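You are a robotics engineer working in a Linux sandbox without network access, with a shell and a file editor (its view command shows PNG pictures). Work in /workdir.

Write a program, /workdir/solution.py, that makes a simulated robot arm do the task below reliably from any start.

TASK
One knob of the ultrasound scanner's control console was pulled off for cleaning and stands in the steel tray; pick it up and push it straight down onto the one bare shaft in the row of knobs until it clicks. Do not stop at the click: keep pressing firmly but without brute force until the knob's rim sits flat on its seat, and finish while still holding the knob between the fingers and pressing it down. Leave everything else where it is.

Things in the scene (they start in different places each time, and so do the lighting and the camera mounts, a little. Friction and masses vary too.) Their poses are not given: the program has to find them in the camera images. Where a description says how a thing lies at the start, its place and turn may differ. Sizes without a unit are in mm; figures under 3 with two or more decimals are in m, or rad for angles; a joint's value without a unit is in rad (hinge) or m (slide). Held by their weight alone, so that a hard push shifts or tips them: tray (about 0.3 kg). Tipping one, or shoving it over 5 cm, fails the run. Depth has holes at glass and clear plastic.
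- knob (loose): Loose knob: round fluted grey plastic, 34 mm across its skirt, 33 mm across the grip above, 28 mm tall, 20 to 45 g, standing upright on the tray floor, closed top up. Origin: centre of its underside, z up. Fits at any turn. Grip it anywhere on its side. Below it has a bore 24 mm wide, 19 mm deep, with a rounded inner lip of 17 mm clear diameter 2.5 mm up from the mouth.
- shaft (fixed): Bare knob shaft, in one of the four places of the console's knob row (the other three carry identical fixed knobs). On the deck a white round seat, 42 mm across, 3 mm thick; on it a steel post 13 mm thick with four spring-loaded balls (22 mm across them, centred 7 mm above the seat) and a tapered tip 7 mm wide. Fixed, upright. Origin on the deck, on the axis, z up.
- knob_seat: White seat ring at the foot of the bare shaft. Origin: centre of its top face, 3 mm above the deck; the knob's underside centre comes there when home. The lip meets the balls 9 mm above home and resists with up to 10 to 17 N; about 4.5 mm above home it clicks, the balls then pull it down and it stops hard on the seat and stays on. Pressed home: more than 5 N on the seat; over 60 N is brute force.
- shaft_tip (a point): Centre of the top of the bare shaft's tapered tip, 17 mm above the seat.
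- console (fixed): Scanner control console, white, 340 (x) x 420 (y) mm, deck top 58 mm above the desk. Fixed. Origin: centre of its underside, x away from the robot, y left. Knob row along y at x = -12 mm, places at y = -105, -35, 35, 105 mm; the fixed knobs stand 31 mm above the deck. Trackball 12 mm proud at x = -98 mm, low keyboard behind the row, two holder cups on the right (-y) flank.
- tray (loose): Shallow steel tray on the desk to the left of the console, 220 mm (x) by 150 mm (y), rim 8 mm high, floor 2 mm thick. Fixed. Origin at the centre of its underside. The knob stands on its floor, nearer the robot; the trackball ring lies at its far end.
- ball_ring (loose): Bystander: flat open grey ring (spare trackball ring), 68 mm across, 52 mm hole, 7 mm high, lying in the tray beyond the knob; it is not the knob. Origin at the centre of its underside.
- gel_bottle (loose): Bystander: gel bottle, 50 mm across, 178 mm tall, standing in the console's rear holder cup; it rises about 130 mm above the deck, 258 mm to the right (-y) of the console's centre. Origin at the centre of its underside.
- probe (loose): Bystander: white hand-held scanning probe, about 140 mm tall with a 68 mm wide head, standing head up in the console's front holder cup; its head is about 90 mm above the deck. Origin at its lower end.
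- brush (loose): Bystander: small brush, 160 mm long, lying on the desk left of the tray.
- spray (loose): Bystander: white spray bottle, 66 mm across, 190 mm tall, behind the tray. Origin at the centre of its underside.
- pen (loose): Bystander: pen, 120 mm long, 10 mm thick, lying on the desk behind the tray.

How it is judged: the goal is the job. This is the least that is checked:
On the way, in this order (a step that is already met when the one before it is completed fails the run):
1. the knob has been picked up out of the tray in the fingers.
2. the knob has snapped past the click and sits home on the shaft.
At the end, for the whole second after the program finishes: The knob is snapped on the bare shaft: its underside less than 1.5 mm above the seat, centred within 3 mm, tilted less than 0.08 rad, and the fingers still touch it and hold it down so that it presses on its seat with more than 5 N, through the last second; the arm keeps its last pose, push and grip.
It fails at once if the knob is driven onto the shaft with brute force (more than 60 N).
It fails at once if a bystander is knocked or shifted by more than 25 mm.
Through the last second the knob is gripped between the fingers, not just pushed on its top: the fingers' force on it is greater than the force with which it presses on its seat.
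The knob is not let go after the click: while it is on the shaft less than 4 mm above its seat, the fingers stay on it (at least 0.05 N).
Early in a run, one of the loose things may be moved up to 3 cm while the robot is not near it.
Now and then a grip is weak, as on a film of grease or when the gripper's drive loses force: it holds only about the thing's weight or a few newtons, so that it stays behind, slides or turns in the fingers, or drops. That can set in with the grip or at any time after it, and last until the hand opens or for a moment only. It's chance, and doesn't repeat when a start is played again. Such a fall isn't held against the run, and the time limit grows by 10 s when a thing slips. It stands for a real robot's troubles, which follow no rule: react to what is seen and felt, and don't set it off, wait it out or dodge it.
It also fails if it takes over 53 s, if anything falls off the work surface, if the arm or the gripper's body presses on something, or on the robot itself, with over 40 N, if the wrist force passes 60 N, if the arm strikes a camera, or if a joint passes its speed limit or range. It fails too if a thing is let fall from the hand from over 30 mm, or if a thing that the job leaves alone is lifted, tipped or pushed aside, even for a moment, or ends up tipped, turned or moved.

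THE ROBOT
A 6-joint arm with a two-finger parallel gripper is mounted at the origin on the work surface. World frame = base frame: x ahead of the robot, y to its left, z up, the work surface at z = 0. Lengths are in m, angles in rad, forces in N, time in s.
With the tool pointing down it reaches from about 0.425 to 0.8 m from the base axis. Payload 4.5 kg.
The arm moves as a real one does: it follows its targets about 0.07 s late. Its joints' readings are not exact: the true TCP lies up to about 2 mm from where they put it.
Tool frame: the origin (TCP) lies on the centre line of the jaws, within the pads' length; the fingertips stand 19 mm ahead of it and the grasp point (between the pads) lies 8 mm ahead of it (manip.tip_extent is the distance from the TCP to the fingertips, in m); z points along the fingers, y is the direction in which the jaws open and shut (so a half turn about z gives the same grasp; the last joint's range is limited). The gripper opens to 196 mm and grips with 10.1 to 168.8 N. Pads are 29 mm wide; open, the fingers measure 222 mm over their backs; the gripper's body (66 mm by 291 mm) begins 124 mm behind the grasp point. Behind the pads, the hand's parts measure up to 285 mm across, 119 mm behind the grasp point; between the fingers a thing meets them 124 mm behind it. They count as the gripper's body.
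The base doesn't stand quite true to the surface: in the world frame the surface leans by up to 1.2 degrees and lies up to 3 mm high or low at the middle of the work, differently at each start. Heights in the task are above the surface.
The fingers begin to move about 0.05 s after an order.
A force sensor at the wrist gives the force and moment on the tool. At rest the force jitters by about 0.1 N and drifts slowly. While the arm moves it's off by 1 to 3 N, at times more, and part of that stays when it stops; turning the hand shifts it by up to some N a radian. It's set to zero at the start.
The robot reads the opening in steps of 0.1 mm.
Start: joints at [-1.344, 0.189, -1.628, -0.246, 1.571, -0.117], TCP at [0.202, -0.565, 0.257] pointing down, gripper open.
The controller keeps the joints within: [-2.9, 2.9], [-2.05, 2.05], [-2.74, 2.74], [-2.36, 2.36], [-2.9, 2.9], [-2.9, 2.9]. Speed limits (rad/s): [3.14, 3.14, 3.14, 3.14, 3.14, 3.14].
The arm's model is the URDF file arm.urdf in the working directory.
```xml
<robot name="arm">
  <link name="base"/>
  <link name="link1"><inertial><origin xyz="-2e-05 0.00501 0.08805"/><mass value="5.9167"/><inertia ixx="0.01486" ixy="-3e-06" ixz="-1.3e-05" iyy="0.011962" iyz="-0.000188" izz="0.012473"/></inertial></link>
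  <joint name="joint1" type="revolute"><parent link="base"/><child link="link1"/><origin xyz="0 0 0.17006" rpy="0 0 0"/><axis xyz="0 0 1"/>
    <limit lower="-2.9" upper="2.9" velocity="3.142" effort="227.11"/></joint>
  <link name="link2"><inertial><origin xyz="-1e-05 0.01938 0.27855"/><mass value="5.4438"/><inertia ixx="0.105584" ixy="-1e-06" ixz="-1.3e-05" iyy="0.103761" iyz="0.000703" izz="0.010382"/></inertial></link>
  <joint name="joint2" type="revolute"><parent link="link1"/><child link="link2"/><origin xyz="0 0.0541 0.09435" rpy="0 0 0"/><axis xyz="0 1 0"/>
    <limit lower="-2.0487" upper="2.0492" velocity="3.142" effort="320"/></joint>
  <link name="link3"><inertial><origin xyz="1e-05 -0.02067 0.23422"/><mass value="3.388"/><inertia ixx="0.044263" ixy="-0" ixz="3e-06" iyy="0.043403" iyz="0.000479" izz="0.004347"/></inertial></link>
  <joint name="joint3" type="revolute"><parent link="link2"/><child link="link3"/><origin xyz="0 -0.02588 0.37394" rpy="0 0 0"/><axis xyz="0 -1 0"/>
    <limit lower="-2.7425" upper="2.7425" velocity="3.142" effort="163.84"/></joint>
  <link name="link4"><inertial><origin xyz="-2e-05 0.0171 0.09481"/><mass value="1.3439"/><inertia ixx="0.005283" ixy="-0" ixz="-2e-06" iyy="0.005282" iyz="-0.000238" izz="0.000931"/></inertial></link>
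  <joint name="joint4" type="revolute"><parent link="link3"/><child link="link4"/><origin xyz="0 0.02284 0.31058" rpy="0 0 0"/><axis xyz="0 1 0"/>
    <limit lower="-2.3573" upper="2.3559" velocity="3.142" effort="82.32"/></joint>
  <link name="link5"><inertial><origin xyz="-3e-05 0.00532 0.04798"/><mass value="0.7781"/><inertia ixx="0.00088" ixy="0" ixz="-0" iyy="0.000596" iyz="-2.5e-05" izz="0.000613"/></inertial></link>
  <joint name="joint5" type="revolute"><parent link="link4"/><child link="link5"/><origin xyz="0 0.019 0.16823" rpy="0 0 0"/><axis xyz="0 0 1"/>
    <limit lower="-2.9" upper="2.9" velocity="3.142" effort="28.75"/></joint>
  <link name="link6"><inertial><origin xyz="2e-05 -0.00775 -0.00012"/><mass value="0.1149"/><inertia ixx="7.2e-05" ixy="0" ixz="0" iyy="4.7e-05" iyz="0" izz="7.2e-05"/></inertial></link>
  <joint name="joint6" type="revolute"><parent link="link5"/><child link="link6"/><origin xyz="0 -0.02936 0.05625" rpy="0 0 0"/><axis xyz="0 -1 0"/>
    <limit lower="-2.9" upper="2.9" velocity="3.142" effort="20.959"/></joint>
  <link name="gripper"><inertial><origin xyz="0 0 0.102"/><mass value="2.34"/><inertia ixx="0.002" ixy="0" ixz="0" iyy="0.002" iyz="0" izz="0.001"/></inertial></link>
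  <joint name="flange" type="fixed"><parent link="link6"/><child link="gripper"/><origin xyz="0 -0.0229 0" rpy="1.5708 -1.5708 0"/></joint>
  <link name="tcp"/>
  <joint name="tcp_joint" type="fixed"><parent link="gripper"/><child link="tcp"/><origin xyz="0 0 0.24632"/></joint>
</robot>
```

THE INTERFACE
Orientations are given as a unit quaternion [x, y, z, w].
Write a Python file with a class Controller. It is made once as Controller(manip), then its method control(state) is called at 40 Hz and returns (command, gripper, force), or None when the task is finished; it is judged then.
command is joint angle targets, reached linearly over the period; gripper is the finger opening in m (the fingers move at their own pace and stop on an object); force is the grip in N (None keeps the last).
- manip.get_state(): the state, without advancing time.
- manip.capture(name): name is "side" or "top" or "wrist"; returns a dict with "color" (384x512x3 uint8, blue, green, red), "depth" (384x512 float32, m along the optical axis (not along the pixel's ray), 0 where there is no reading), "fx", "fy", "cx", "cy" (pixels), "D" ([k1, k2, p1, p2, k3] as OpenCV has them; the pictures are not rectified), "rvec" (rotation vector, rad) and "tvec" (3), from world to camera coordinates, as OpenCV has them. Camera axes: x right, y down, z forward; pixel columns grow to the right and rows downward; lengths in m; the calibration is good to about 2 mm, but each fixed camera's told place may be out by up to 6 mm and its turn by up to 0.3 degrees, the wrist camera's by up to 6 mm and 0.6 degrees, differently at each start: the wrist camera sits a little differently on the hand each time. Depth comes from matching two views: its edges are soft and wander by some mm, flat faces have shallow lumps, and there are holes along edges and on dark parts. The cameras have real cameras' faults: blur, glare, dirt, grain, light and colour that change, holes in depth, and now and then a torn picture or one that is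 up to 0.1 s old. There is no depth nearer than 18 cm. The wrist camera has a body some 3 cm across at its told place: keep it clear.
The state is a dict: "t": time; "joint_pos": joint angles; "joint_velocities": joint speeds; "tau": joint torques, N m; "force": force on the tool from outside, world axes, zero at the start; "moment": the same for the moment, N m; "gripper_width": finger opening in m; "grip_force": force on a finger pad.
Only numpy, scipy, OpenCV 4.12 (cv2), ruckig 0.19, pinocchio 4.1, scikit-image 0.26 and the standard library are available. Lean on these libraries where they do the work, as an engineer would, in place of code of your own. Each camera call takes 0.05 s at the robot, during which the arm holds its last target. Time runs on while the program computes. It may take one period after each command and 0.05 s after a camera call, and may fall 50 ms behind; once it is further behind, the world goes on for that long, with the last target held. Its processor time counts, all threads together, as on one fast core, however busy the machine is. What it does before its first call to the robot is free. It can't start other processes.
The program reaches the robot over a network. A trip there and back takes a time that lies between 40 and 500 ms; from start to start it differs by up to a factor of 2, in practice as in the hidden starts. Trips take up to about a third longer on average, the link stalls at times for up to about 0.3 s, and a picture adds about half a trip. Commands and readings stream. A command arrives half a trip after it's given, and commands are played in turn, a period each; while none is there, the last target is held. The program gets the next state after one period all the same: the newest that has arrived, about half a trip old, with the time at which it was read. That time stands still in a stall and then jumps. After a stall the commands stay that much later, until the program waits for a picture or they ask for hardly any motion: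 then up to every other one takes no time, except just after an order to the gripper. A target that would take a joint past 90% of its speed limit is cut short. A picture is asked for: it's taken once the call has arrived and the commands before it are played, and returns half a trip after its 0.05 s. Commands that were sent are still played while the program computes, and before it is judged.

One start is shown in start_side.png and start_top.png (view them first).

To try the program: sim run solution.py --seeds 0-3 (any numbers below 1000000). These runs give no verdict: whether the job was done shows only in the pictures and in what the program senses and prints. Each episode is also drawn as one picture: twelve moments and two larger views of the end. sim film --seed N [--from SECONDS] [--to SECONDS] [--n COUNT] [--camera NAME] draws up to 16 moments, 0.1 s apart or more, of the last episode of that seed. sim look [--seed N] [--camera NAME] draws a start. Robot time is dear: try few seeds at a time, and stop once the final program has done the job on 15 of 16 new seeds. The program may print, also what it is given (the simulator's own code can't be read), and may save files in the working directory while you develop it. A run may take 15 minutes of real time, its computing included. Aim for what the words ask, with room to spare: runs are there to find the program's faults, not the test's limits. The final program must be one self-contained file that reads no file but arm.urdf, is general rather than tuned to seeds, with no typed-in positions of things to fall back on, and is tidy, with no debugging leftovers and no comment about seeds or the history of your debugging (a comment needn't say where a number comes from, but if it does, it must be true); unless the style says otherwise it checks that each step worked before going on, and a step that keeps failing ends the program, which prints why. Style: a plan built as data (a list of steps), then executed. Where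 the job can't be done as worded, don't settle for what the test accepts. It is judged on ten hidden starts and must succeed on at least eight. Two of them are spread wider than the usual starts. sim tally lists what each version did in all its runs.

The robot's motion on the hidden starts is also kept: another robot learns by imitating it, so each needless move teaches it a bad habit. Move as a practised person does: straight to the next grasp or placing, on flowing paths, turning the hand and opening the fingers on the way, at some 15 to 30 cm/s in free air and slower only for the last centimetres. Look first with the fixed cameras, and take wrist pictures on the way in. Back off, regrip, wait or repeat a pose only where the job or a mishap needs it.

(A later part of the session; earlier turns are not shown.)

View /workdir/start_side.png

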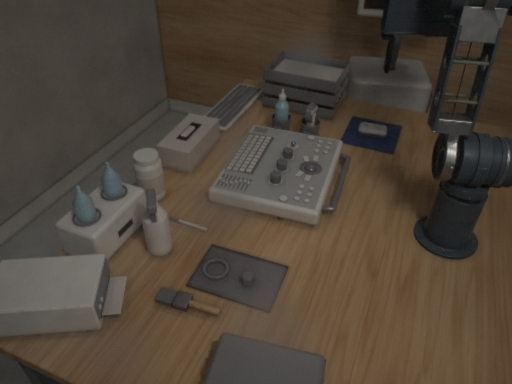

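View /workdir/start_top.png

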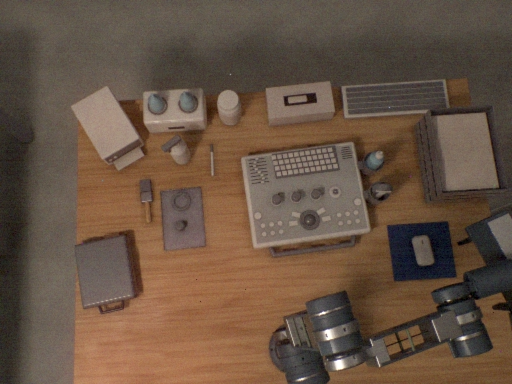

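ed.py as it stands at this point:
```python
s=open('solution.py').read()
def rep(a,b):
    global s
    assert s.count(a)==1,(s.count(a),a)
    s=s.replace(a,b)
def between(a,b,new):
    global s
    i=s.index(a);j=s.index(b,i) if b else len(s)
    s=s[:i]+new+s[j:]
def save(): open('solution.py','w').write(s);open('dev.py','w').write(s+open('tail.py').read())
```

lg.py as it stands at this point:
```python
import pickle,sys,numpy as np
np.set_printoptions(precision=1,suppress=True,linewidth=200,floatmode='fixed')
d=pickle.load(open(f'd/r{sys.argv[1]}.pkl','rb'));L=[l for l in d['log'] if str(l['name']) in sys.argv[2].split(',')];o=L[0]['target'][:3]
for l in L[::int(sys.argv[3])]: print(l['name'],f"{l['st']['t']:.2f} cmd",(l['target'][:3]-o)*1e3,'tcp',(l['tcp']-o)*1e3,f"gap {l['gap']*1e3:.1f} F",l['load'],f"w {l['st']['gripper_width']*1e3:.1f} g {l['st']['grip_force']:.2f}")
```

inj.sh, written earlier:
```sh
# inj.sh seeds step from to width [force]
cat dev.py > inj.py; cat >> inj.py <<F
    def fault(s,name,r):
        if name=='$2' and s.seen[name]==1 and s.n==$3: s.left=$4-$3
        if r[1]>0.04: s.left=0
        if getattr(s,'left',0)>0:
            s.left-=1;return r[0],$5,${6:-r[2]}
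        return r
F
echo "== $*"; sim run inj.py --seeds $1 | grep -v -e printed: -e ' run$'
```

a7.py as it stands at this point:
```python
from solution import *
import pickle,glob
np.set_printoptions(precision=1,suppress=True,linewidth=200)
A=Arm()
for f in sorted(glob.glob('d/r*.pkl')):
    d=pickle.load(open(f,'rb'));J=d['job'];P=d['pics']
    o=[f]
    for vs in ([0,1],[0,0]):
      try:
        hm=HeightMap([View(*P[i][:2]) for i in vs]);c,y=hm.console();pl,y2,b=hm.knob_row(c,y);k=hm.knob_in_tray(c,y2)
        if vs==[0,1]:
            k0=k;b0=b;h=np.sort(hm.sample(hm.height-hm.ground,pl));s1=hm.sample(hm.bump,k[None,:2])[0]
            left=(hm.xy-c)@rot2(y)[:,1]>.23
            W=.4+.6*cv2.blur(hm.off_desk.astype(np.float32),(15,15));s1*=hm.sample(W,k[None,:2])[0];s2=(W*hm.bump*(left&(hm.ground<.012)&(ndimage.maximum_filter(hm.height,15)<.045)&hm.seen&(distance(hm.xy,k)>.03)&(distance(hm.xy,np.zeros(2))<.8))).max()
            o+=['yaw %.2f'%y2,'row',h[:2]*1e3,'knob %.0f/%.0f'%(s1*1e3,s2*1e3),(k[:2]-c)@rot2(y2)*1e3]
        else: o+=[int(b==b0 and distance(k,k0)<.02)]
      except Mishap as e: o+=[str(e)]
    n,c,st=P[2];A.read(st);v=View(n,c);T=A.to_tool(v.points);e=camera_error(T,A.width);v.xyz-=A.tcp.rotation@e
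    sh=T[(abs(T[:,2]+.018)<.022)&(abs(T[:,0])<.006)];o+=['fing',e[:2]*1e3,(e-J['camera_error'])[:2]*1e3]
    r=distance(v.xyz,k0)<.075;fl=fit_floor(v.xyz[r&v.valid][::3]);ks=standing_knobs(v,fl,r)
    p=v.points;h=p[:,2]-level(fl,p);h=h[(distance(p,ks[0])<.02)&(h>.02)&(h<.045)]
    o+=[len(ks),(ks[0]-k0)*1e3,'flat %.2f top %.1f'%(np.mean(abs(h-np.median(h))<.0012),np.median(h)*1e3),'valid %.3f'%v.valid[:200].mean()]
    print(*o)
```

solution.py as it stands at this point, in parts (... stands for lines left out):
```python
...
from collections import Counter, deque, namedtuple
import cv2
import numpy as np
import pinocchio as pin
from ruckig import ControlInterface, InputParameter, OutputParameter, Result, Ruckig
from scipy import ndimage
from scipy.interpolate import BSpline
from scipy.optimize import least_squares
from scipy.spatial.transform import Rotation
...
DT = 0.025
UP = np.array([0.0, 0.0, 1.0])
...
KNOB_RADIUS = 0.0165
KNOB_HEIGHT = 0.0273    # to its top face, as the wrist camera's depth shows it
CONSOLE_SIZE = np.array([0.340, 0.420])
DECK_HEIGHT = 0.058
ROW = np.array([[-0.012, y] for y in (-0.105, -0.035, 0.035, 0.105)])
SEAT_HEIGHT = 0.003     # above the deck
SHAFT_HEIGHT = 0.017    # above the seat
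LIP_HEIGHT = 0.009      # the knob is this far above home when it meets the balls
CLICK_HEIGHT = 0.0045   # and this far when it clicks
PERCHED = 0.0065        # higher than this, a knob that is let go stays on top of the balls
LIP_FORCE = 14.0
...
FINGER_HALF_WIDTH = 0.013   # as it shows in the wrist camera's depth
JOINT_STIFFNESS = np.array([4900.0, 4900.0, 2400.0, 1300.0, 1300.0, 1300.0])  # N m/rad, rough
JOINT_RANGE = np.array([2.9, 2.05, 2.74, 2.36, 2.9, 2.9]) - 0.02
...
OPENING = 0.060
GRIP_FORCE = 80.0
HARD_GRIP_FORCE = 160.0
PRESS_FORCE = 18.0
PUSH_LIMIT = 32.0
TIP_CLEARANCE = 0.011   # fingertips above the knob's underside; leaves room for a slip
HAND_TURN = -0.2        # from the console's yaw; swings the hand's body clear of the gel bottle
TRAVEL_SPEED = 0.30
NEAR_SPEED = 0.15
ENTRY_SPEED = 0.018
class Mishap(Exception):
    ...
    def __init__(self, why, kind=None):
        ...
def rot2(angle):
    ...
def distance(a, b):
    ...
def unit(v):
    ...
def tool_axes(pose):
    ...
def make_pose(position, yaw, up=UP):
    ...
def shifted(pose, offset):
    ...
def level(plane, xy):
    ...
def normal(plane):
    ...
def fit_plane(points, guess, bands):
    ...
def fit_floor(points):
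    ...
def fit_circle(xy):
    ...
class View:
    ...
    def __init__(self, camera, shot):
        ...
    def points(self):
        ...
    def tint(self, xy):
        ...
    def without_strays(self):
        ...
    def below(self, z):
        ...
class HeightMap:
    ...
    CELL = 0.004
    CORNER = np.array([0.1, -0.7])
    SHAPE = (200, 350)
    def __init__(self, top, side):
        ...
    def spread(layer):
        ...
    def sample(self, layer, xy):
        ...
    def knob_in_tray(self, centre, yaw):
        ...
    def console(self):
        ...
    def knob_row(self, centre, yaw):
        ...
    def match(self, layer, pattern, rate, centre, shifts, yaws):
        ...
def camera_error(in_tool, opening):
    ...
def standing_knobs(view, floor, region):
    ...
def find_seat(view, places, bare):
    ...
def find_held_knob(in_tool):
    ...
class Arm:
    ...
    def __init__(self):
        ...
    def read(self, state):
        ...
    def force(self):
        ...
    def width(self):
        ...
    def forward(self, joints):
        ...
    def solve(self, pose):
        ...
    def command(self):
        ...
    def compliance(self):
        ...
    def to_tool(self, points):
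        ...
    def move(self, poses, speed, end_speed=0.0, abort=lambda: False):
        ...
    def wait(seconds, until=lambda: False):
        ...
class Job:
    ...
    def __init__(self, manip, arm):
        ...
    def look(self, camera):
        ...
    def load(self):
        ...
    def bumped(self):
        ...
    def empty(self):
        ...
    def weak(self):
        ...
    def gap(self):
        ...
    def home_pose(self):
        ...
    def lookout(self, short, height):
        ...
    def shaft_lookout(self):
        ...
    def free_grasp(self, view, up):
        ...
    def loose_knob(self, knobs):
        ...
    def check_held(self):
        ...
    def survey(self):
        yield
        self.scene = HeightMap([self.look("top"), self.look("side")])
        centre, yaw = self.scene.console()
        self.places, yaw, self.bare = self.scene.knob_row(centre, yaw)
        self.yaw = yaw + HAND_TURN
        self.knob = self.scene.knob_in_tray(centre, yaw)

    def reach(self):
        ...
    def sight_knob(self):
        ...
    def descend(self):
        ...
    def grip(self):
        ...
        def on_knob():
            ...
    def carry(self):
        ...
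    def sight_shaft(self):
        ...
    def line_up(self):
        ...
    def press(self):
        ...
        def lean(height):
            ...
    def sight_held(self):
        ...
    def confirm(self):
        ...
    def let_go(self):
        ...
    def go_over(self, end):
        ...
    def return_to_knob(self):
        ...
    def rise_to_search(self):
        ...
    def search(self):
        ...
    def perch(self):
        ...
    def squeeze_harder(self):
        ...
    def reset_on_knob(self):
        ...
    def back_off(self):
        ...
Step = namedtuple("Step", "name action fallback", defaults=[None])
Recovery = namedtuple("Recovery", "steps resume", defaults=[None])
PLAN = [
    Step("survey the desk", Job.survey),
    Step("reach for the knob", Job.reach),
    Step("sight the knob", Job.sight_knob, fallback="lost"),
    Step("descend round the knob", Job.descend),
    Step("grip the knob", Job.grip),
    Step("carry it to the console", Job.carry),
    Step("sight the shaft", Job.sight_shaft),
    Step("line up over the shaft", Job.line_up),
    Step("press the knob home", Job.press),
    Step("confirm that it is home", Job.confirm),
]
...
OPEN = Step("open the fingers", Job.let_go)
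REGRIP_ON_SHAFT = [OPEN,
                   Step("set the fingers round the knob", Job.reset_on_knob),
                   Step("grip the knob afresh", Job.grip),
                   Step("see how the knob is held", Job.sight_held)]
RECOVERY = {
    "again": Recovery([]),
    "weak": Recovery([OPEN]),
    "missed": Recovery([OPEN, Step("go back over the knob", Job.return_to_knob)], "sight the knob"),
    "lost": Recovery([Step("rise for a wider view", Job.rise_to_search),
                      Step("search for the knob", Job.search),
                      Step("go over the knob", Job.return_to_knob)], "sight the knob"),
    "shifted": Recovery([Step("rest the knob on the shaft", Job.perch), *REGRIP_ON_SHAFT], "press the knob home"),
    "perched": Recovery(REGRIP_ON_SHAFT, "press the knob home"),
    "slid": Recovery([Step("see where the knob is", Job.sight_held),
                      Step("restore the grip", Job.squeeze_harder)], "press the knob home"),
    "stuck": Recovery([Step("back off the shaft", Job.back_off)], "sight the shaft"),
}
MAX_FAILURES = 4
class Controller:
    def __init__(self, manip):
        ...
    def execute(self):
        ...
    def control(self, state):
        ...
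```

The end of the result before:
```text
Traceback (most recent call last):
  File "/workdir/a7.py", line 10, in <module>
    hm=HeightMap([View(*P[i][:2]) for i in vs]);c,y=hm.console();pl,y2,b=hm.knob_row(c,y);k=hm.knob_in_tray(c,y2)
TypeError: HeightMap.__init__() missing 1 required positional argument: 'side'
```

```bash
cd /workdir; sed -i 's/HeightMap(\[View/HeightMap(*[View/' a7.py
python3 - <<'E'
from ed import *
rep('HeightMap([self.look("top"), self.look("side")])','HeightMap(self.look("top"), self.look("side"))');save()
E
python3 a7.py; sed -n '/^class Job/,$p' solution.py
```

```text
d/r11343.pkl yaw 0.03 row [ 7.  22.6] knob 21/4 [-75.4 453.5] 1 fing [-1.   1.4] [-1.2  0. ] 1 [-2.3  6.7 -1.6] flat 0.70 top 27.4 valid 0.996
d/r13329.pkl yaw -0.11 row [ 9.  22.4] knob 23/6 [-199.1  378.5] 1 fing [ 0.2 -5.2] [1.4 0. ] 1 [0.3 1.6 5.8] flat 0.67 top 27.5 valid 0.996
d/r20441.pkl yaw -0.07 row [ 6.1 17.2] knob 23/4 [-112.7  442.1] no loose knob in sight fing [-3.3  0.2] [1.5 0. ] 1 [-10.2  10.3   4.4] flat 0.69 top 27.5 valid 0.996
d/r21393.pkl yaw -0.11 row [ 4.8 20.9] knob 21/6 [-150.8  403.5] 1 fing [-2.   1.8] [-1.1 -0. ] 1 [-2.1  7.8  5.6] flat 0.70 top 27.5 valid 0.996
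d/r23742.pkl yaw 0.04 row [ 3.7 19.5] knob 19/4 [-111.5  481.4] 1 fing [3.4 5.4] [-1.2  0.2] 1 [-2.5 11.8  5.6] flat 0.69 top 27.3 valid 0.996
d/r36606.pkl yaw -0.10 row [ 6.5 20.5] knob 23/4 [-137.4  394.4] 1 fing [1.6 0.2] [1.4 0. ] 1 [-3.6 -1.7  1.8] flat 0.67 top 27.7 valid 0.995
d/r3691.pkl yaw 0.15 row [ 5.  23.8] knob 21/5 [-46.3 434.6] 1 fing [-2.9  1.2] [-1. -0.] 1 [-4.4  2.6  0.8] flat 0.67 top 27.3 valid 0.996
d/r38716.pkl yaw -0.17 row [ 6.  15.6] knob 20/5 [-155.9  374.7] 1 fing [-4.9  2.6] [ 1.3 -0.1] 1 [-7.4  8.1 -6.3] flat 0.69 top 27.7 valid 0.995
d/r42788.pkl yaw 0.02 row [ 7.1 21.2] knob 20/6 [-104.6  432.4] 1 fing [0.1 0.5] [1.5 0. ] 1 [-1.8  9.9  1.9] flat 0.70 top 27.6 valid 0.996
d/r43970.pkl yaw -0.11 row [ 4.3 20.2] knob 23/4 [-167.2  436.3] 1 fing [-4.3  1.8] [ 1.4 -0.1] 1 [-10.3  -2.7   2.2] flat 0.66 top 27.6 valid 0.996
d/r43978.pkl yaw -0.07 row [ 4.6 19.8] knob 24/5 [-129.1  417.8] 1 fing [-0.1 -0.4] [-0.9  0. ] 1 [-2.5 -0.2  1.7] flat 0.74 top 27.8 valid 0.996
d/r50457.pkl yaw -0.05 row [ 3.9 22.3] knob 21/4 [-161.3  453.1] 1 fing [-1.9 -3.4] [-1.  0.] 1 [2.8 0.7 3.9] flat 0.72 top 27.6 valid 0.996
d/r5489.pkl yaw -0.03 row [ 1.8 17.9] knob 22/4 [-162.1  471.9] 1 fing [3.6 0.3] [ 1.4 -0. ] 1 [3.  2.3 8.2] flat 0.71 top 27.6 valid 0.995
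d/r57809.pkl yaw 0.12 row [ 4.3 19.8] knob 20/4 [-32.5 449.7] 1 fing [-2.6  1.9] [ 1.4 -0. ] 1 [-10.6  10.2  -2.8] flat 0.70 top 27.5 valid 0.996
d/r59047.pkl yaw -0.03 row [ 5.4 25.2] knob 23/6 [-131.   448.2] 1 fing [1.6 2.7] [-1.  -0.1] 1 [1.5 8.3 2.3] flat 0.69 top 27.5 valid 0.996
d/r61181.pkl yaw -0.10 row [ 4.1 20.8] knob 21/4 [-222.7  415.6] 1 fing [-2.6 -3. ] [ 1.5 -0. ] 1 [-4.9 -5.2  3.8] flat 0.73 top 27.6 valid 0.996
d/r69902.pkl yaw 0.10 row [ 7.7 16.6] knob 26/7 [-100.2  392.5] 1 fing [2.6 0.9] [-1.1  0. ] 1 [-2.5  6.3  2.8] flat 0.71 top 27.6 valid 0.995
d/r76993.pkl yaw 0.04 row [ 4.3 16.1] knob 20/5 [-110.1  428.7] 1 fing [-2.4  0.4] [-1.1 -0. ] 1 [-2.6  4.5 -5.9] flat 0.69 top 27.6 valid 0.996
d/r78838.pkl yaw -0.13 row [ 5.2 15.5] knob 16/4 [-168.1  385.3] no loose knob in sight fing [1.9 1.4] [-1.1  0.1] 1 [-3.1  2.7  4.6] flat 0.70 top 27.7 valid 0.996
d/r79844.pkl yaw 0.00 row [ 4.4 15.4] knob 22/5 [-84.3 441.9] 1 fing [ 5.2 -4.3] [-1.  -0.1] 1 [-3.2 11.6  2. ] flat 0.70 top 27.6 valid 0.995
d/r80160.pkl yaw -0.07 row [ 6.5 22.9] knob 26/4 [-158.9  402.1] 1 fing [1.9 3.4] [-1.   0.1] 1 [-5.4  5.9  4.7] flat 0.71 top 27.7 valid 0.996
d/r80637.pkl yaw 0.14 row [ 3.5 18. ] knob 16/7 [-65.5 388.5] 0 fing [-2.4 -3.5] [1.4 0. ] 1 [ 3.2 11.8  1.7] flat 0.69 top 27.6 valid 0.995
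d/r83455.pkl yaw -0.09 row [ 4.8 18.7] knob 22/9 [-171.6  384.6] 1 fing [-0.6 -3.4] [-1.  0.] 1 [-3.7  7.2 -0.9] flat 0.70 top 27.5 valid 0.995
d/r84042.pkl yaw 0.06 row [ 6.7 19.8] knob 20/5 [-90.6 451.1] 1 fing [-3.   1.7] [-1.2 -0. ] 1 [-0.4 -1.9 -2.3] flat 0.69 top 27.3 valid 0.996
d/r87635.pkl yaw 0.07 row [ 7.5 18. ] knob 23/3 [-118.7  435.5] 1 fing [-0.7 -0.5] [-1.  0.] 1 [-9.4  4.6 -8.3] flat 0.66 top 27.2 valid 0.995
d/r90448.pkl yaw -0.13 row [ 2.7 22.7] knob 20/3 [-165.8  410.1] 1 fing [-3.5  1.9] [1.4 0. ] 1 [-5.9  5.8  8.3] flat 0.71 top 27.5 valid 0.996
d/r9147.pkl yaw 0.05 row [ 4.2 21.7] knob 20/5 [-62.3 389.1] 1 fing [-3.3 -1.4] [-1.1  0.1] 1 [-2.7  5.6  0.3] flat 0.65 top 27.5 valid 0.996
d/r93104.pkl yaw -0.07 row [ 4.6 18.8] knob 24/5 [-188.8  366.6] 1 fing [0.4 4.3] [1.4 0.1] 1 [-1.5  6.   7.6] flat 0.70 top 27.6 valid 0.996
d/r97844.pkl yaw -0.09 row [ 4.2 21.4] knob 22/4 [-132.7  432.8] 1 fing [5.7 0.4] [-0.7 -0.3] 1 [1.3 4.  0.3] flat 0.70 top 27.5 valid 0.995
class Job:
    """What is known about the scene, and the steps that act on it."""

    def __init__(self, manip, arm):
        self.manip, self.arm = manip, arm
        self.grasp_height = TIP_CLEARANCE + manip.tip_extent   # TCP above the knob's underside
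        self.scene = self.places = self.bare = None
        self.yaw = self.grasp = None
        self.camera_error = None
        self.knob = None                   # the loose knob's foot, in the world
        self.held = self.held_axis = None  # the held knob's underside and axis, in the tool
        self.seat = self.seat_up = None
        self.force_zero = np.zeros(3)

    def look(self, camera):
        view = View(camera, self.manip.capture(camera))
        self.arm.read(self.manip.get_state())
        if camera == "wrist":
            if self.camera_error is None:
                self.camera_error = camera_error(self.arm.to_tool(view.points), self.arm.width)
            view.xyz -= self.arm.tcp.rotation @ self.camera_error
        return view

    def load(self):
        return self.arm.force - self.force_zero

    def bumped(self):
        return np.linalg.norm(self.load()) > 15.0

    def empty(self):
        return self.arm.width < 0.024

    def weak(self):
        return self.arm.state["grip_force"] < 0.25 * GRIP_FORCE

    def gap(self):
        """Height of the knob above home, if it has not moved in the fingers."""
        return (self.arm.tcp.act(self.held) - self.seat) @ self.seat_up

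    def home_pose(self):
        """The pose that puts the knob, as it is held, flat on the seat."""
        square = tool_axes(make_pose(self.seat, self.yaw, self.seat_up))
        pose = make_pose(self.seat, self.yaw, square @ (self.held_axis * [1, 1, -1]))
        return shifted(pose, -tool_axes(pose) @ self.held)

    def lookout(self, short, height):
        """A pose from which the wrist camera sees the loose knob ahead of the fingertips."""
        return make_pose(self.knob + np.r_[rot2(self.yaw) @ [-short, 0], height], self.yaw)

    def shaft_lookout(self):
        """A pose just short of the shaft, from which the held knob does not hide it."""
        short = self.places[self.bare] + rot2(self.yaw - HAND_TURN) @ [-0.048, 0]
        return make_pose(np.r_[short, DECK_HEIGHT + 0.05 + self.grasp_height], self.yaw)

    def free_grasp(self, view, up):
        """The grasp nearest the working yaw that leaves room for the fingers and the hand's body."""
        near = view.xyz[view.valid & (np.abs(distance(view.xyz, self.knob) - 0.04) < 0.016)]
        scene = np.dstack([self.scene.xy, self.scene.height])[self.scene.seen & (self.scene.height > 0.1)]
        for turn in (0, -0.4, 0.4, -0.8, 0.8, -1.2, 1.2, 1.57):
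            pose = make_pose(self.knob + self.grasp_height * up, self.yaw + turn, up)
            x, y, z = ((near - pose[:3]) @ tool_axes(pose)).T
            at_fingers = (np.abs(x) < 0.018) & (np.abs(y) < OPENING / 2 + 0.016) & (z < self.manip.tip_extent + 0.001)
            x, y, z = ((scene - pose[:3]) @ tool_axes(pose)).T
            at_body = (np.abs(x) < 0.045) & (np.abs(y) < 0.155) & (z < -0.09)
            if at_fingers.sum() < 15 and at_body.sum() < 10:
                return pose
        raise Mishap("no room for the hand round the knob", "again")

    def loose_knob(self, knobs):
        """Of the knobs that are not the console's own, the one nearest where it is expected."""
        fixed = np.delete(self.places, self.bare, 0)
        knobs = knobs[distance(knobs[:, None], fixed).min(1) > 0.025]
        if not len(knobs):
            raise Mishap("the wrist camera sees no loose knob standing upright", "again")
        return knobs[np.argmin(distance(knobs, self.knob))]

    def check_held(self):
        if self.empty():
            self.knob = np.r_[self.arm.tcp.translation[:2], 0.0]
            raise Mishap("the knob left the fingers", "lost")

    def survey(self):
        yield
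        self.scene = HeightMap(self.look("top"), self.look("side"))
        centre, yaw = self.scene.console()
        self.places, yaw, self.bare = self.scene.knob_row(centre, yaw)
        self.yaw = yaw + HAND_TURN
        self.knob = self.scene.knob_in_tray(centre, yaw)

    def reach(self):
        """Swing round the base, staying high until the console is passed."""
        start, end = self.arm.target, self.lookout(0.025, 0.125)
        share = np.linspace(0, 1, 8)[1:]
        poses = start + np.outer(share, end - start)
        a, b = complex(*start[:2]), complex(*end[:2])
        arc = a * (b / a) ** share
        poses[:, :3] = np.c_[arc.real, arc.imag, start[2] + (end[2] - start[2]) * share ** 3]
        self.arm.opening = OPENING
        yield from self.arm.move(poses, TRAVEL_SPEED)

    def sight_knob(self):
        yield from self.arm.wait(0.1)
        view = self.look("wrist")
        region = distance(view.xyz, self.knob) < 0.075
        floor = fit_floor(view.xyz[region & view.valid][::3])
        self.knob = self.loose_knob(standing_knobs(view, floor, region))
        self.grasp = self.free_grasp(view.below(self.knob[2] + 0.085), normal(floor))

    def descend(self):
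        self.force_zero = self.arm.state["force"]
        poses = [shifted(self.grasp, height * UP) for height in (0.06, 0.04, 0.02, 0)]
        if not (yield from self.arm.move(poses, NEAR_SPEED, abort=self.bumped)):
            raise Mishap("the fingers met something on the way down", "missed")

    def grip(self):
        self.arm.opening = 0.0

        def on_knob():
            return abs(self.arm.width - 2 * KNOB_RADIUS) < 0.003

        yield from self.arm.wait(1.5, lambda: self.empty() or on_knob())
        yield from self.arm.wait(0.5, lambda: not self.weak() and self.arm.width < 2 * KNOB_RADIUS)
        if not on_knob():
            raise Mishap(f"the fingers shut to {self.arm.width * 1000:.0f} mm, not on the knob", "missed")
        if self.weak():
            raise Mishap("the grip is weak", "weak")
        self.held, self.held_axis = self.grasp_height * UP, UP

    def carry(self):
        """Lift the knob over the console's edge and along the row, watching the grip."""
        start = self.arm.target
        end = self.shaft_lookout()
        over = np.r_[start[:2], end[2] + 0.01, start[3:]]
        poses = [(start + over) / 2, over, shifted((over + end) / 2, 0.01 * UP), end]
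        last_held = start
        for _ in self.arm.move(poses, TRAVEL_SPEED, abort=self.empty):
            yield
            if not self.empty():
                last_held = self.arm.tcp.translation
        if self.empty():
            if np.linalg.norm(last_held[:3] - start[:3]) < 0.05:
                raise Mishap("the knob stayed behind", "missed")
            self.knob = np.r_[last_held[:2], 0.0]
            raise Mishap("the knob fell on the way", "lost")

    def sight_shaft(self):
        yield from self.arm.wait(0.1)
        view = self.look("wrist")
        self.check_held()
        self.seat, self.seat_up = find_seat(view, self.places, self.bare)
        self.held, self.held_axis = find_held_knob(self.arm.to_tool(view.points))
        self.force_zero = self.arm.state["force"]

    def line_up(self):
        home = self.home_pose()
        poses = [shifted(home, (SHAFT_HEIGHT + above) * self.seat_up) for above in (0.022, 0.012, 0.001)]
        yield from self.arm.move(poses, NEAR_SPEED, end_speed=ENTRY_SPEED)
        if abs(self.held_axis[0]) > 0.15 or np.linalg.norm(self.held - self.grasp_height * UP) > 0.009:
            raise Mishap("the knob has shifted too far in the fingers to be pressed", "shifted")

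    def press(self):
        """Push down the shaft's axis, through the click, until the seat bears PRESS_FORCE."""
        arm, up, home = self.arm, self.seat_up, self.home_pose()
        give = arm.compliance() @ up
        sag = give @ up
        sway = give - sag * up

        def lean(height):
            """A push bends the arm sideways too; this offsets that for the force expected."""
            at_lip = np.interp(height, [CLICK_HEIGHT / 2, CLICK_HEIGHT + 0.001, LIP_HEIGHT], [0, LIP_FORCE, 0])
            return -sway * (at_lip + max(-height, 0) / sag)

        height = (arm.target - home)[:3] @ up
        aside = (arm.target - home)[:3] - height * up - lean(height)
        lip_due, steady = self.gap() > PERCHED, 0
        for _ in range(round(6.0 / DT)):
            load, gap, stamp = self.load(), self.gap(), arm.state["t"]
            push = load @ up
            self.check_held()
            lip_due = lip_due and push < 7.0
            if self.weak() and height < LIP_HEIGHT:
                raise Mishap("the grip has gone weak", "slid")
            if gap < -0.0025 or (lip_due and gap < CLICK_HEIGHT):
                raise Mishap("the fingers slide down the knob", "slid")
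            if gap > LIP_HEIGHT + 0.003 and push > 8.0:
                raise Mishap("the knob catches on the shaft's tip", "stuck")
            if height > -0.6 * PRESS_FORCE * sag:
                speed = min(np.interp(height, [PERCHED, LIP_HEIGHT + 0.004], [0.010, ENTRY_SPEED]),
                            0.001 * (PUSH_LIMIT - push))
            else:
                speed = 1.2 * sag * (PRESS_FORCE - push)
            # Never far ahead of the last reading, so that a stalled link cannot build up force.
            lead = 0.005 + 1.5 * max(height - LIP_HEIGHT, 0)
            height = max(height - speed * DT, min(height, gap - lead))
            side = load - push * up
            aside += 2e-4 * DT * (side - np.clip(side, -3.0, 3.0))
            arm.target = shifted(home, height * up + lean(height) + aside)
            yield
            if arm.state["t"] > stamp:
                steady = steady + 1 if gap < 0.0025 and abs(push - PRESS_FORCE) < 5.0 else 0
            if steady >= 5:
                return
        raise Mishap(f"the knob stops {gap * 1000:.1f} mm above home at {push:.0f} N",
                     "stuck" if gap > PERCHED else "slid")

    def sight_held(self):
        yield
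        view = self.look("wrist")
        self.check_held()
        points = view.points
        self.held, _ = find_held_knob(self.arm.to_tool(points))
        deck = fit_floor(points[(distance(points, self.seat) < 0.08) & (points[:, 2] < self.seat[2] + 0.005)][::3])
        self.seat[2] = level(deck, self.seat) + SEAT_HEIGHT

    def confirm(self):
        yield from self.sight_held()
        gap, push = self.gap(), (self.arm.state["force"] - self.force_zero) @ self.seat_up
        report = f"the knob is {gap * 1000:.1f} mm above its seat, pressed with {push:.0f} N"
        if gap > 0.001 or push < 0.6 * PRESS_FORCE or self.weak():
            raise Mishap(report, "slid")
        print(f"Done: {report}.")

    # Steps that only a mishap calls for

    def let_go(self):
        self.arm.opening, self.arm.grip_force = 2 * KNOB_RADIUS + 0.014, GRIP_FORCE
        if not (yield from self.arm.wait(1.5, lambda: self.arm.width > 2 * KNOB_RADIUS + 0.006)):
            raise Mishap("the fingers do not open")

    def go_over(self, end):
        """Go to a pose by way of the higher of its level and the present one."""
        start = self.arm.target
        lower = min(start, end, key=lambda pose: pose[2])
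        yield from self.arm.move([shifted(lower, abs(end[2] - start[2]) * UP), end], TRAVEL_SPEED)

    def return_to_knob(self):
        self.arm.opening = OPENING
        yield from self.go_over(self.lookout(0.025, 0.125))

    def rise_to_search(self):
        self.arm.opening, self.arm.grip_force = OPENING, GRIP_FORCE
        yield from self.go_over(self.lookout(0.04, 0.21 - self.knob[2]))

    def search(self):
        yield from self.arm.wait(0.1)
        view = self.look("wrist")
        points = view.points[::10]
        points[:, 2] -= DECK_HEIGHT * (points[:, 2] > DECK_HEIGHT / 2)   # desk and deck are parallel
        desk = fit_floor(points)
        region = distance(view.xyz, self.knob) < 0.3
        self.knob = self.loose_knob(np.vstack([standing_knobs(view, desk + rise * UP, region)
                                               for rise in (0, DECK_HEIGHT)]))

    def perch(self):
        yield from self.arm.move([shifted(self.home_pose(), LIP_HEIGHT * self.seat_up)], ENTRY_SPEED, abort=self.bumped)

    def squeeze_harder(self):
        """After the click the knob may not be let go, so this is all that can be done for a slip."""
        if self.gap() > PERCHED:
            raise Mishap("the knob has not clicked and needs a fresh grip", "perched")
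        self.arm.grip_force = HARD_GRIP_FORCE
        if self.held[2] - self.manip.tip_extent < 0.003:
            raise Mishap("the knob has clicked on, but the fingers have slid down to its rim")
        if not (yield from self.arm.wait(0.6, lambda: not self.weak())):
            raise Mishap("the knob has clicked on, but the grip is too weak to press it", "again")

    def reset_on_knob(self):
        foot = self.seat + LIP_HEIGHT * self.seat_up
        grasp = make_pose(foot + self.grasp_height * self.seat_up, self.yaw, self.seat_up)
        yield from self.arm.move([grasp], NEAR_SPEED)

    def back_off(self):
        yield from self.go_over(self.shaft_lookout())


# ---------------------------------------------------------------- the plan

Step = namedtuple("Step", "name action fallback", defaults=[None])
Recovery = namedtuple("Recovery", "steps resume", defaults=[None])

PLAN = [
    Step("survey the desk", Job.survey),
    Step("reach for the knob", Job.reach),
    Step("sight the knob", Job.sight_knob, fallback="lost"),
    Step("descend round the knob", Job.descend),
    Step("grip the knob", Job.grip),
    Step("carry it to the console", Job.carry),
    Step("sight the shaft", Job.sight_shaft),
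    Step("line up over the shaft", Job.line_up),
    Step("press the knob home", Job.press),
    Step("confirm that it is home", Job.confirm),
]

# For each kind of mishap: the steps to take, and the step of the plan to go on from (by default
# the one that failed). A step that fails a second time uses its fallback, if it has one.
OPEN = Step("open the fingers", Job.let_go)
REGRIP_ON_SHAFT = [OPEN,
                   Step("set the fingers round the knob", Job.reset_on_knob),
                   Step("grip the knob afresh", Job.grip),
                   Step("see how the knob is held", Job.sight_held)]
RECOVERY = {
    "again": Recovery([]),
    "weak": Recovery([OPEN]),
    "missed": Recovery([OPEN, Step("go back over the knob", Job.return_to_knob)], "sight the knob"),
    "lost": Recovery([Step("rise for a wider view", Job.rise_to_search),
                      Step("search for the knob", Job.search),
                      Step("go over the knob", Job.return_to_knob)], "sight the knob"),
    "shifted": Recovery([Step("rest the knob on the shaft", Job.perch), *REGRIP_ON_SHAFT], "press the knob home"),
    "perched": Recovery(REGRIP_ON_SHAFT, "press the knob home"),
    "slid": Recovery([Step("see where the knob is", Job.sight_held),
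                      Step("restore the grip", Job.squeeze_harder)], "press the knob home"),
    "stuck": Recovery([Step("back off the shaft", Job.back_off)], "sight the shaft"),
}
MAX_FAILURES = 4


class Controller:
    def __init__(self, manip):
        self.arm = Arm()
        self.job = Job(manip, self.arm)
        self.periods = self.execute()

    def execute(self):
        """Work through the plan, yielding once a period."""
        agenda, failures = list(PLAN), Counter()
        while agenda:
            step = agenda[0]
            try:
                yield from step.action(self.job)
                agenda.pop(0)
            except Mishap as mishap:
                failures[step.name] += 1
                if mishap.kind is None or failures[step.name] >= MAX_FAILURES:
                    raise Mishap(f"could not {step.name}: {mishap}") from mishap
                print(f"Trying to {step.name}: {mishap}.")
                escalate = step.fallback and failures[step.name] > 1
                steps, resume = RECOVERY[step.fallback if escalate else mishap.kind]
                if resume:
                    agenda = PLAN[[planned.name for planned in PLAN].index(resume):]
                agenda = steps + agenda

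    def control(self, state):
        self.arm.read(state)
        try:
            next(self.periods)
            return self.arm.command()
        except StopIteration:
            return None
        except Mishap as mishap:
            print(f"Giving up, {mishap}.")
            return None
```

```bash
cd /workdir; python3 - <<'E'
from ed import *
rep("    def sight_held(self):\n        yield\n","    def sight_held(self):\n        yield from self.arm.wait(0.1)\n")
rep("        start = self.arm.target\n        end = self.shaft_lookout()\n","        start, end = self.arm.target, self.shaft_lookout()\n")
save()
E
bash inj.sh 50 grip 0 900 0.0335; bash inj.sh 51 press 20 900 0.0335; bash inj.sh 52 press 58 80 0.0326; bash inj.sh 53 line_up 2 10 0.036; bash inj.sh 54 carry 40 42 0.034; bash inj.sh 55 line_up 0 0 0 | head -0
```

```text
== 50 grip 0 900 0.0335
seed 50: ran (16.71 s, 0.11 s of it while the program computed)
  peaks (forces smoothed over 0.04 s; joint_speed as a share of its limit): {'wrist_N': 24.31, 'joint_speed': 0.34}
    Trying to grip the knob: the grip is weak.
    cam [0.0008 0.003  0.    ] held [-0.0008  0.      0.0301] [-0.0145  0.      0.9999] seat [0.4822 0.032  0.063 ] [ 0.013  -0.0233  0.9996] [0.0002 0.0087] 3
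    Trying to press the knob home: the grip has gone weak.
    Trying to restore the grip: the knob has not clicked and needs a fresh grip.
    Done: the knob is -0.1 mm above its seat, pressed with 23 N.
    survey@0.0 reach@0.0 sight_knob@4.8 descend@4.9 grip@6.3 let_go@7.2 grip@7.5 carry@7.9 sight_shaft@9.7 line_up@9.8 press@10.9 sight_held@11.5 let_go@11.6 reset_on_knob@12.2 grip@12.5 sight_held@12.9 press@13.0 confirm@14.9 None@15.0 | key 7217
seed 50 drawn, picture: /workdir/pics/film_40_50.png
== 51 press 20 900 0.0335
seed 51: ran (20.97 s, 0.1 s of it while the program computed)
  peaks (forces smoothed over 0.04 s; joint_speed as a share of its limit): {'wrist_N': 42.85, 'joint_speed': 0.29}
    cam [ 0.0026 -0.0014  0.    ] held [-0.0023  0.      0.0292] [-0.019  -0.      0.9998] seat [ 0.5364 -0.0085  0.0572] [-0.0152 -0.0002  0.9999] [0.0023 0.001 ] 2
    Trying to press the knob home: the grip has gone weak.
    Trying to restore the grip: the knob has not clicked and needs a fresh grip.
    Trying to confirm that it is home: the knob is 1.2 mm above its seat, pressed with 18 N.
    Trying to confirm that it is home: the knob is 1.3 mm above its seat, pressed with 22 N.
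    Trying to confirm that it is home: the knob is 1.2 mm above its seat, pressed with 21 N.
    Giving up, could not confirm that it is home: the knob is 1.2 mm above its seat, pressed with 22 N.
    survey@0.0 reach@0.0 sight_knob@5.3 descend@5.4 grip@7.0 carry@7.5 sight_shaft@9.7 line_up@9.8 press@11.0 sight_held@11.8 let_go@11.9 reset_on_knob@12.6 grip@13.0 sight_held@13.4 press@13.5 confirm@15.8 sight_held@15.9 squeeze_harder@16.4 press@16.8 confirm@16.9 sight_held@17.0 squeeze_harder@17.5 press@17.9 confirm@18.0 sight_held@18.1 squeeze_harder@18.6 press@19.0 confirm@19.1 None@19.2 | key 90053
seed 51 drawn, picture: /workdir/pics/film_41_51.png
== 52 press 58 80 0.0326
seed 52: ran (15.27 s, 0.12 s of it while the program computed)
  peaks (forces smoothed over 0.04 s; joint_speed as a share of its limit): {'wrist_N': 28.89, 'joint_speed': 0.25}
    cam [-0.0041  0.0004  0.    ] held [-0.0012  0.      0.0289] [-0.0211 -0.      0.9998] seat [ 0.5655 -0.1049  0.0546] [ 0.0076 -0.0153  0.9999] [0.001  0.0061] 1
    Trying to press the knob home: the grip has gone weak.
    Done: the knob is 0.0 mm above its seat, pressed with 20 N.
    survey@0.0 reach@0.0 sight_knob@5.0 descend@5.1 grip@6.7 carry@7.1 sight_shaft@9.5 line_up@9.6 press@10.8 sight_held@12.5 squeeze_harder@12.6 press@13.3 confirm@13.5 None@13.6 | key 3562
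seed 52 drawn, picture: /workdir/pics/film_42_52.png
== 53 line_up 2 10 0.036
seed 53: ran (14.88 s, 0.11 s of it while the program computed)
  peaks (forces smoothed over 0.04 s; joint_speed as a share of its limit): {'wrist_N': 6.94, 'joint_speed': 0.35}
    cam [ 0.0018 -0.0005  0.    ] held [-0.0011  0.      0.0297] [-0.0115 -0.      0.9999] seat [ 0.4816 -0.2185  0.0642] [ 0.007  -0.0037  1.    ] [0.0005 0.0076] 0
    Trying to press the knob home: the knob left the fingers.
    Trying to search for the knob: the wrist camera sees no loose knob standing upright.
    Trying to search for the knob: the wrist camera sees no loose knob standing upright.
    Trying to search for the knob: the wrist camera sees no loose knob standing upright.
    Giving up, could not search for the knob: the wrist camera sees no loose knob standing upright.
    survey@0.0 reach@0.0 sight_knob@4.8 descend@4.9 grip@6.4 carry@6.8 sight_shaft@9.4 line_up@9.6 rise_to_search@10.7 search@11.8 None@13.2 | key 36561
seed 53 drawn, picture: /workdir/pics/film_43_53.png
== 54 carry 40 42 0.034
seed 54: ran (15.07 s, 0.09 s of it while the program computed)
  peaks (forces smoothed over 0.04 s; joint_speed as a share of its limit): {'wrist_N': 24.22, 'joint_speed': 0.35}
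    cam [ 0.0008 -0.0024  0.    ] held [-0.0019  0.      0.0383] [ 0.0024 -0.      1.    ] seat [ 0.482  -0.0976  0.0571] [-0.0024 -0.017   0.9999] [-0.0015  0.0097] 1
    Done: the knob is -0.2 mm above its seat, pressed with 23 N.
    survey@0.0 reach@0.0 sight_knob@5.1 descend@5.2 grip@6.7 carry@7.1 sight_shaft@9.6 line_up@9.7 press@10.9 confirm@13.2 None@13.3 | key 17960
seed 54 drawn, picture: /workdir/pics/film_44_54.png
```

```bash
cd /workdir; python3 lg.py 90053 press,let_go,reset_on_knob,sight_held,grip 5 | sed -n 5,48p; python3 lg.py 7217 carry,line_up 12
cat > a9.py <<'E'
from solution import *
import pickle
np.set_printoptions(precision=3,suppress=True)
A=Arm();o=[]
for k,idx in ((90053,[3,4,5,6]),(7217,[3,4,5,6]),(36561,[4])):
  d=pickle.load(open(f'd/r{k}.pkl','rb'));J=d['job']
  for i in idx:
    n,c,st=d['pics'][i];A.read(st);v=View(n,c);v.xyz-=A.tcp.rotation@J['camera_error']
    try:
        T=A.to_tool(v.points);h,a=find_held_knob(T);m=T[(distance(T,np.zeros(2))<.009)&(abs(T[:,2])<.03)]
        print(k,h*1e3,a,fit_plane(m,(0,0,np.median(m[:,2])),(.004,.002,.001)),(A.tcp.act(h)-J['seat'])*1e3)
    except Mishap as e: print(e)
    if k!=7217:o.append(cv2.resize(c['color'][110:280,205:335],None,fx=3,fy=3,interpolation=2))
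cv2.imwrite('d/a.png',np.hstack(o))
E
python3 a9.py
```

View /workdir/d/a.png

```text
press 11.07 cmd [ 119.5 -382.1   80.9] tcp [ 118.0 -382.6   92.1] gap 27.9 F [ 2.4 -0.4 -1.1] w 31.7 g 79.98
press 11.20 cmd [ 119.5 -382.1   78.6] tcp [ 119.9 -382.6   84.4] gap 20.1 F [ 1.0 -0.8 -1.5] w 31.7 g 79.98
press 11.32 cmd [ 119.5 -382.1   76.4] tcp [ 119.9 -382.4   82.3] gap 18.0 F [0.0 0.1 0.1] w 31.7 g 79.98
press 11.43 cmd [ 119.6 -382.1   74.4] tcp [ 119.9 -382.2   80.5] gap 16.2 F [ 0.2 -0.3 -0.6] w 31.7 g 79.98
press 11.58 cmd [ 119.2 -382.0   72.7] tcp [ 119.7 -382.1   77.5] gap 13.2 F [-0.3 -0.4  0.3] w 31.7 g 79.98
press 11.71 cmd [ 118.3 -381.9   71.2] tcp [ 119.6 -382.0   75.2] gap 10.9 F [-1.3  0.0  0.4] w 31.7 g 79.98
sight_held 11.82 cmd [ 117.8 -381.8   70.5] tcp [ 119.5 -382.0   73.6] gap 9.3 F [-2.3 -0.0  1.4] w 32.6 g 6.67
let_go 12.32 cmd [ 117.8 -381.8   70.5] tcp [ 117.8 -381.8   70.4] gap 8.6 F [ 0.4 -0.2  0.1] w 33.5 g 0.01
let_go 12.45 cmd [ 117.8 -381.8   70.5] tcp [ 117.8 -381.8   70.4] gap 8.6 F [ 0.4 -0.3  0.1] w 33.5 g 0.01
let_go 12.57 cmd [ 117.8 -381.8   70.5] tcp [ 117.8 -381.8   70.4] gap 8.6 F [ 0.3 -0.4  0.1] w 36.1 g 0.00
reset_on_knob 12.68 cmd [ 117.8 -381.8   70.8] tcp [ 117.8 -381.8   70.4] gap 8.6 F [ 0.3 -0.4  0.2] w 45.9 g 0.00
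reset_on_knob 12.82 cmd [ 117.9 -381.7   72.6] tcp [ 117.8 -381.8   70.4] gap 8.6 F [ 0.3 -0.3  0.1] w 46.9 g 0.00
reset_on_knob 12.95 cmd [ 117.9 -381.6   73.8] tcp [ 117.8 -381.8   70.4] gap 8.6 F [ 0.4 -0.3  0.1] w 46.9 g 0.00
grip 13.08 cmd [ 117.9 -381.6   73.9] tcp [ 117.0 -381.6   70.4] gap 8.6 F [ 0.1  0.1 -0.4] w 46.9 g 0.00
grip 13.21 cmd [ 117.9 -381.6   73.9] tcp [ 117.6 -381.2   72.8] gap 11.0 F [ 0.9  0.2 -0.2] w 46.9 g 0.00
grip 13.31 cmd [ 117.9 -381.6   73.9] tcp [ 117.9 -381.2   73.6] gap 11.8 F [0.3 0.2 0.2] w 46.9 g 0.00
sight_held 13.46 cmd [ 117.9 -381.6   73.9] tcp [ 117.8 -381.4   73.7] gap 8.8 F [-0.4  0.5  0.1] w 31.7 g 79.89
press 13.95 cmd [ 117.3 -381.5   72.9] tcp [ 117.8 -381.6   73.8] gap 8.6 F [-0.3  0.4 -0.3] w 31.7 g 79.89
press 14.07 cmd [ 116.4 -381.4   71.5] tcp [ 117.8 -381.6   73.8] gap 8.6 F [-0.4  0.5 -0.3] w 31.7 g 79.89
press 14.21 cmd [ 116.1 -381.3   70.3] tcp [ 117.8 -381.6   73.8] gap 8.6 F [-0.7  0.6 -0.3] w 31.7 g 79.89
press 14.33 cmd [ 117.0 -381.4   69.1] tcp [ 117.6 -381.5   73.5] gap 8.3 F [-0.3  0.1  0.7] w 31.7 g 79.90
press 14.46 cmd [ 117.7 -381.5   68.1] tcp [ 117.8 -381.6   73.1] gap 8.0 F [-1.4 -0.0  9.3] w 31.7 g 79.95
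press 14.57 cmd [ 118.1 -381.6   67.4] tcp [ 118.4 -381.7   72.4] gap 7.2 F [-9.9  0.5 22.5] w 31.7 g 80.00
press 14.70 cmd [ 118.0 -381.6   66.2] tcp [ 117.5 -381.5   69.2] gap 4.1 F [-4.9  0.7  4.7] w 31.7 g 79.89
press 14.82 cmd [ 117.8 -381.6   64.9] tcp [ 116.7 -381.4   67.2] gap 2.1 F [-4.6  0.9 -4.3] w 31.7 g 79.87
press 14.95 cmd [ 116.4 -381.4   63.6] tcp [ 117.6 -381.6   66.8] gap 1.6 F [-10.5   0.9   7.6] w 31.7 g 79.92
press 15.08 cmd [ 115.7 -381.3   63.1] tcp [ 118.2 -381.6   66.5] gap 1.4 F [-20.4   2.1  22.3] w 31.7 g 79.99
press 15.20 cmd [ 115.4 -381.3   63.3] tcp [ 118.1 -381.6   66.4] gap 1.2 F [-24.6   3.7  31.3] w 31.7 g 80.01
press 15.33 cmd [ 115.1 -381.4   63.6] tcp [ 118.0 -381.6   66.2] gap 1.1 F [-23.3   3.3  35.0] w 31.7 g 80.01
press 15.45 cmd [ 115.1 -381.4   64.1] tcp [ 117.9 -381.6   66.2] gap 1.0 F [-22.1   3.3  36.7] w 31.7 g 80.01
press 15.57 cmd [ 115.0 -381.5   64.4] tcp [ 117.8 -381.6   66.2] gap 1.1 F [-15.1   2.4  30.3] w 31.7 g 79.97
press 15.70 cmd [ 113.9 -381.3   63.4] tcp [ 117.7 -381.6   66.3] gap 1.1 F [-9.0  1.6 20.8] w 31.7 g 79.94
sight_held 16.29 cmd [ 113.6 -381.3   63.2] tcp [ 117.1 -381.6   66.2] gap 1.2 F [-1.5  0.9 15.3] w 31.7 g 79.93
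press 16.82 cmd [ 113.4 -381.3   62.9] tcp [ 117.1 -381.5   66.2] gap 1.2 F [-0.5  0.8 17.2] w 31.7 g 79.93
sight_held 17.45 cmd [ 113.4 -381.3   62.9] tcp [ 117.1 -381.6   66.3] gap 1.3 F [-3.5  0.9 21.2] w 31.3 g 159.90
press 17.94 cmd [ 113.4 -381.3   63.0] tcp [ 117.1 -381.6   66.3] gap 1.2 F [-2.9  1.0 21.2] w 31.3 g 159.89
sight_held 18.57 cmd [ 113.5 -381.3   63.0] tcp [ 117.1 -381.6   66.3] gap 1.2 F [-3.2  0.6 21.4] w 31.3 g 159.89
press 19.07 cmd [ 113.5 -381.3   63.1] tcp [ 117.1 -381.6   66.3] gap 1.2 F [-3.1  0.8 21.4] w 31.3 g 159.89
carry 7.87 cmd [0.0 0.0 0.0] tcp [-0.0  0.0 -0.0] gap nan F [-0.3  0.4  0.2] w 31.6 g 80.57
carry 8.18 cmd [ 0.0 -0.1 18.9] tcp [-0.0 -0.0  0.0] gap nan F [-0.2  0.3  0.1] w 31.4 g 80.00
carry 8.47 cmd [  2.4 -18.6  88.5] tcp [-0.9 -0.6 21.4] gap nan F [-0.2  0.7 -1.1] w 31.4 g 80.00
carry 8.78 cmd [  13.3 -103.6  110.5] tcp [  3.1 -22.5  91.3] gap nan F [-3.2  5.1  2.5] w 31.4 g 80.00
carry 9.06 cmd [  24.7 -192.7  108.2] tcp [  13.9 -103.4  111.0] gap nan F [-1.3  1.4 -0.4] w 31.4 g 80.00
carry 9.36 cmd [  33.3 -260.2  102.2] tcp [  24.8 -192.6  108.2] gap nan F [0.5 0.4 0.9] w 31.4 g 80.00
carry 9.66 cmd [  35.0 -273.4  100.8] tcp [  33.5 -259.8  103.1] gap nan F [ 0.3 -1.1  0.5] w 32.5 g 4.66
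line_up 10.38 cmd [  49.0 -269.6   98.8] tcp [  35.0 -273.2  100.8] gap 44.6 F [-0.0  0.1 -0.2] w 32.5 g 4.65
line_up 10.68 cmd [  82.9 -260.0   82.6] tcp [  50.2 -269.8   98.3] gap 42.2 F [-0.8 -0.9  0.7] w 32.5 g 4.65
90053 [-2.303  0.    29.184] [-0.019 -0.     1.   ] [ 0.004 -0.004  0.002] [-52.405   3.564  51.795]
90053 [-0.972  0.    26.947] [-0.151  0.     0.989] [ 0.161 -0.015 -0.001] [-0.704 -0.06   8.599]
90053 [-0.042  0.    30.232] [-0.116  0.     0.993] [ 0.114 -0.018  0.003] [-0.286  0.049  8.645]
90053 [ 0.081  0.    30.185] [-0.105  0.     0.995] [ 0.103 -0.017  0.003] [-0.56  -0.01   1.196]
7217 [-0.773  0.    30.101] [-0.014  0.     1.   ] [0.019 0.004 0.003] [-48.5   -14.654  45.457]
7217 [-0.596  0.    30.088] [-0.005  0.     1.   ] [-0.002 -0.008  0.003] [ 0.13  -0.207  9.231]
7217 [-0.487  0.    30.699] [-0.032  0.     0.999] [ 0.038 -0.031  0.003] [-0.365 -0.039  8.468]
7217 [-0.388  0.    30.592] [-0.035  0.     0.999] [ 0.04  -0.022  0.003] [ 0.086 -0.137 -0.064]
the knob's top does not show between the fingers
```

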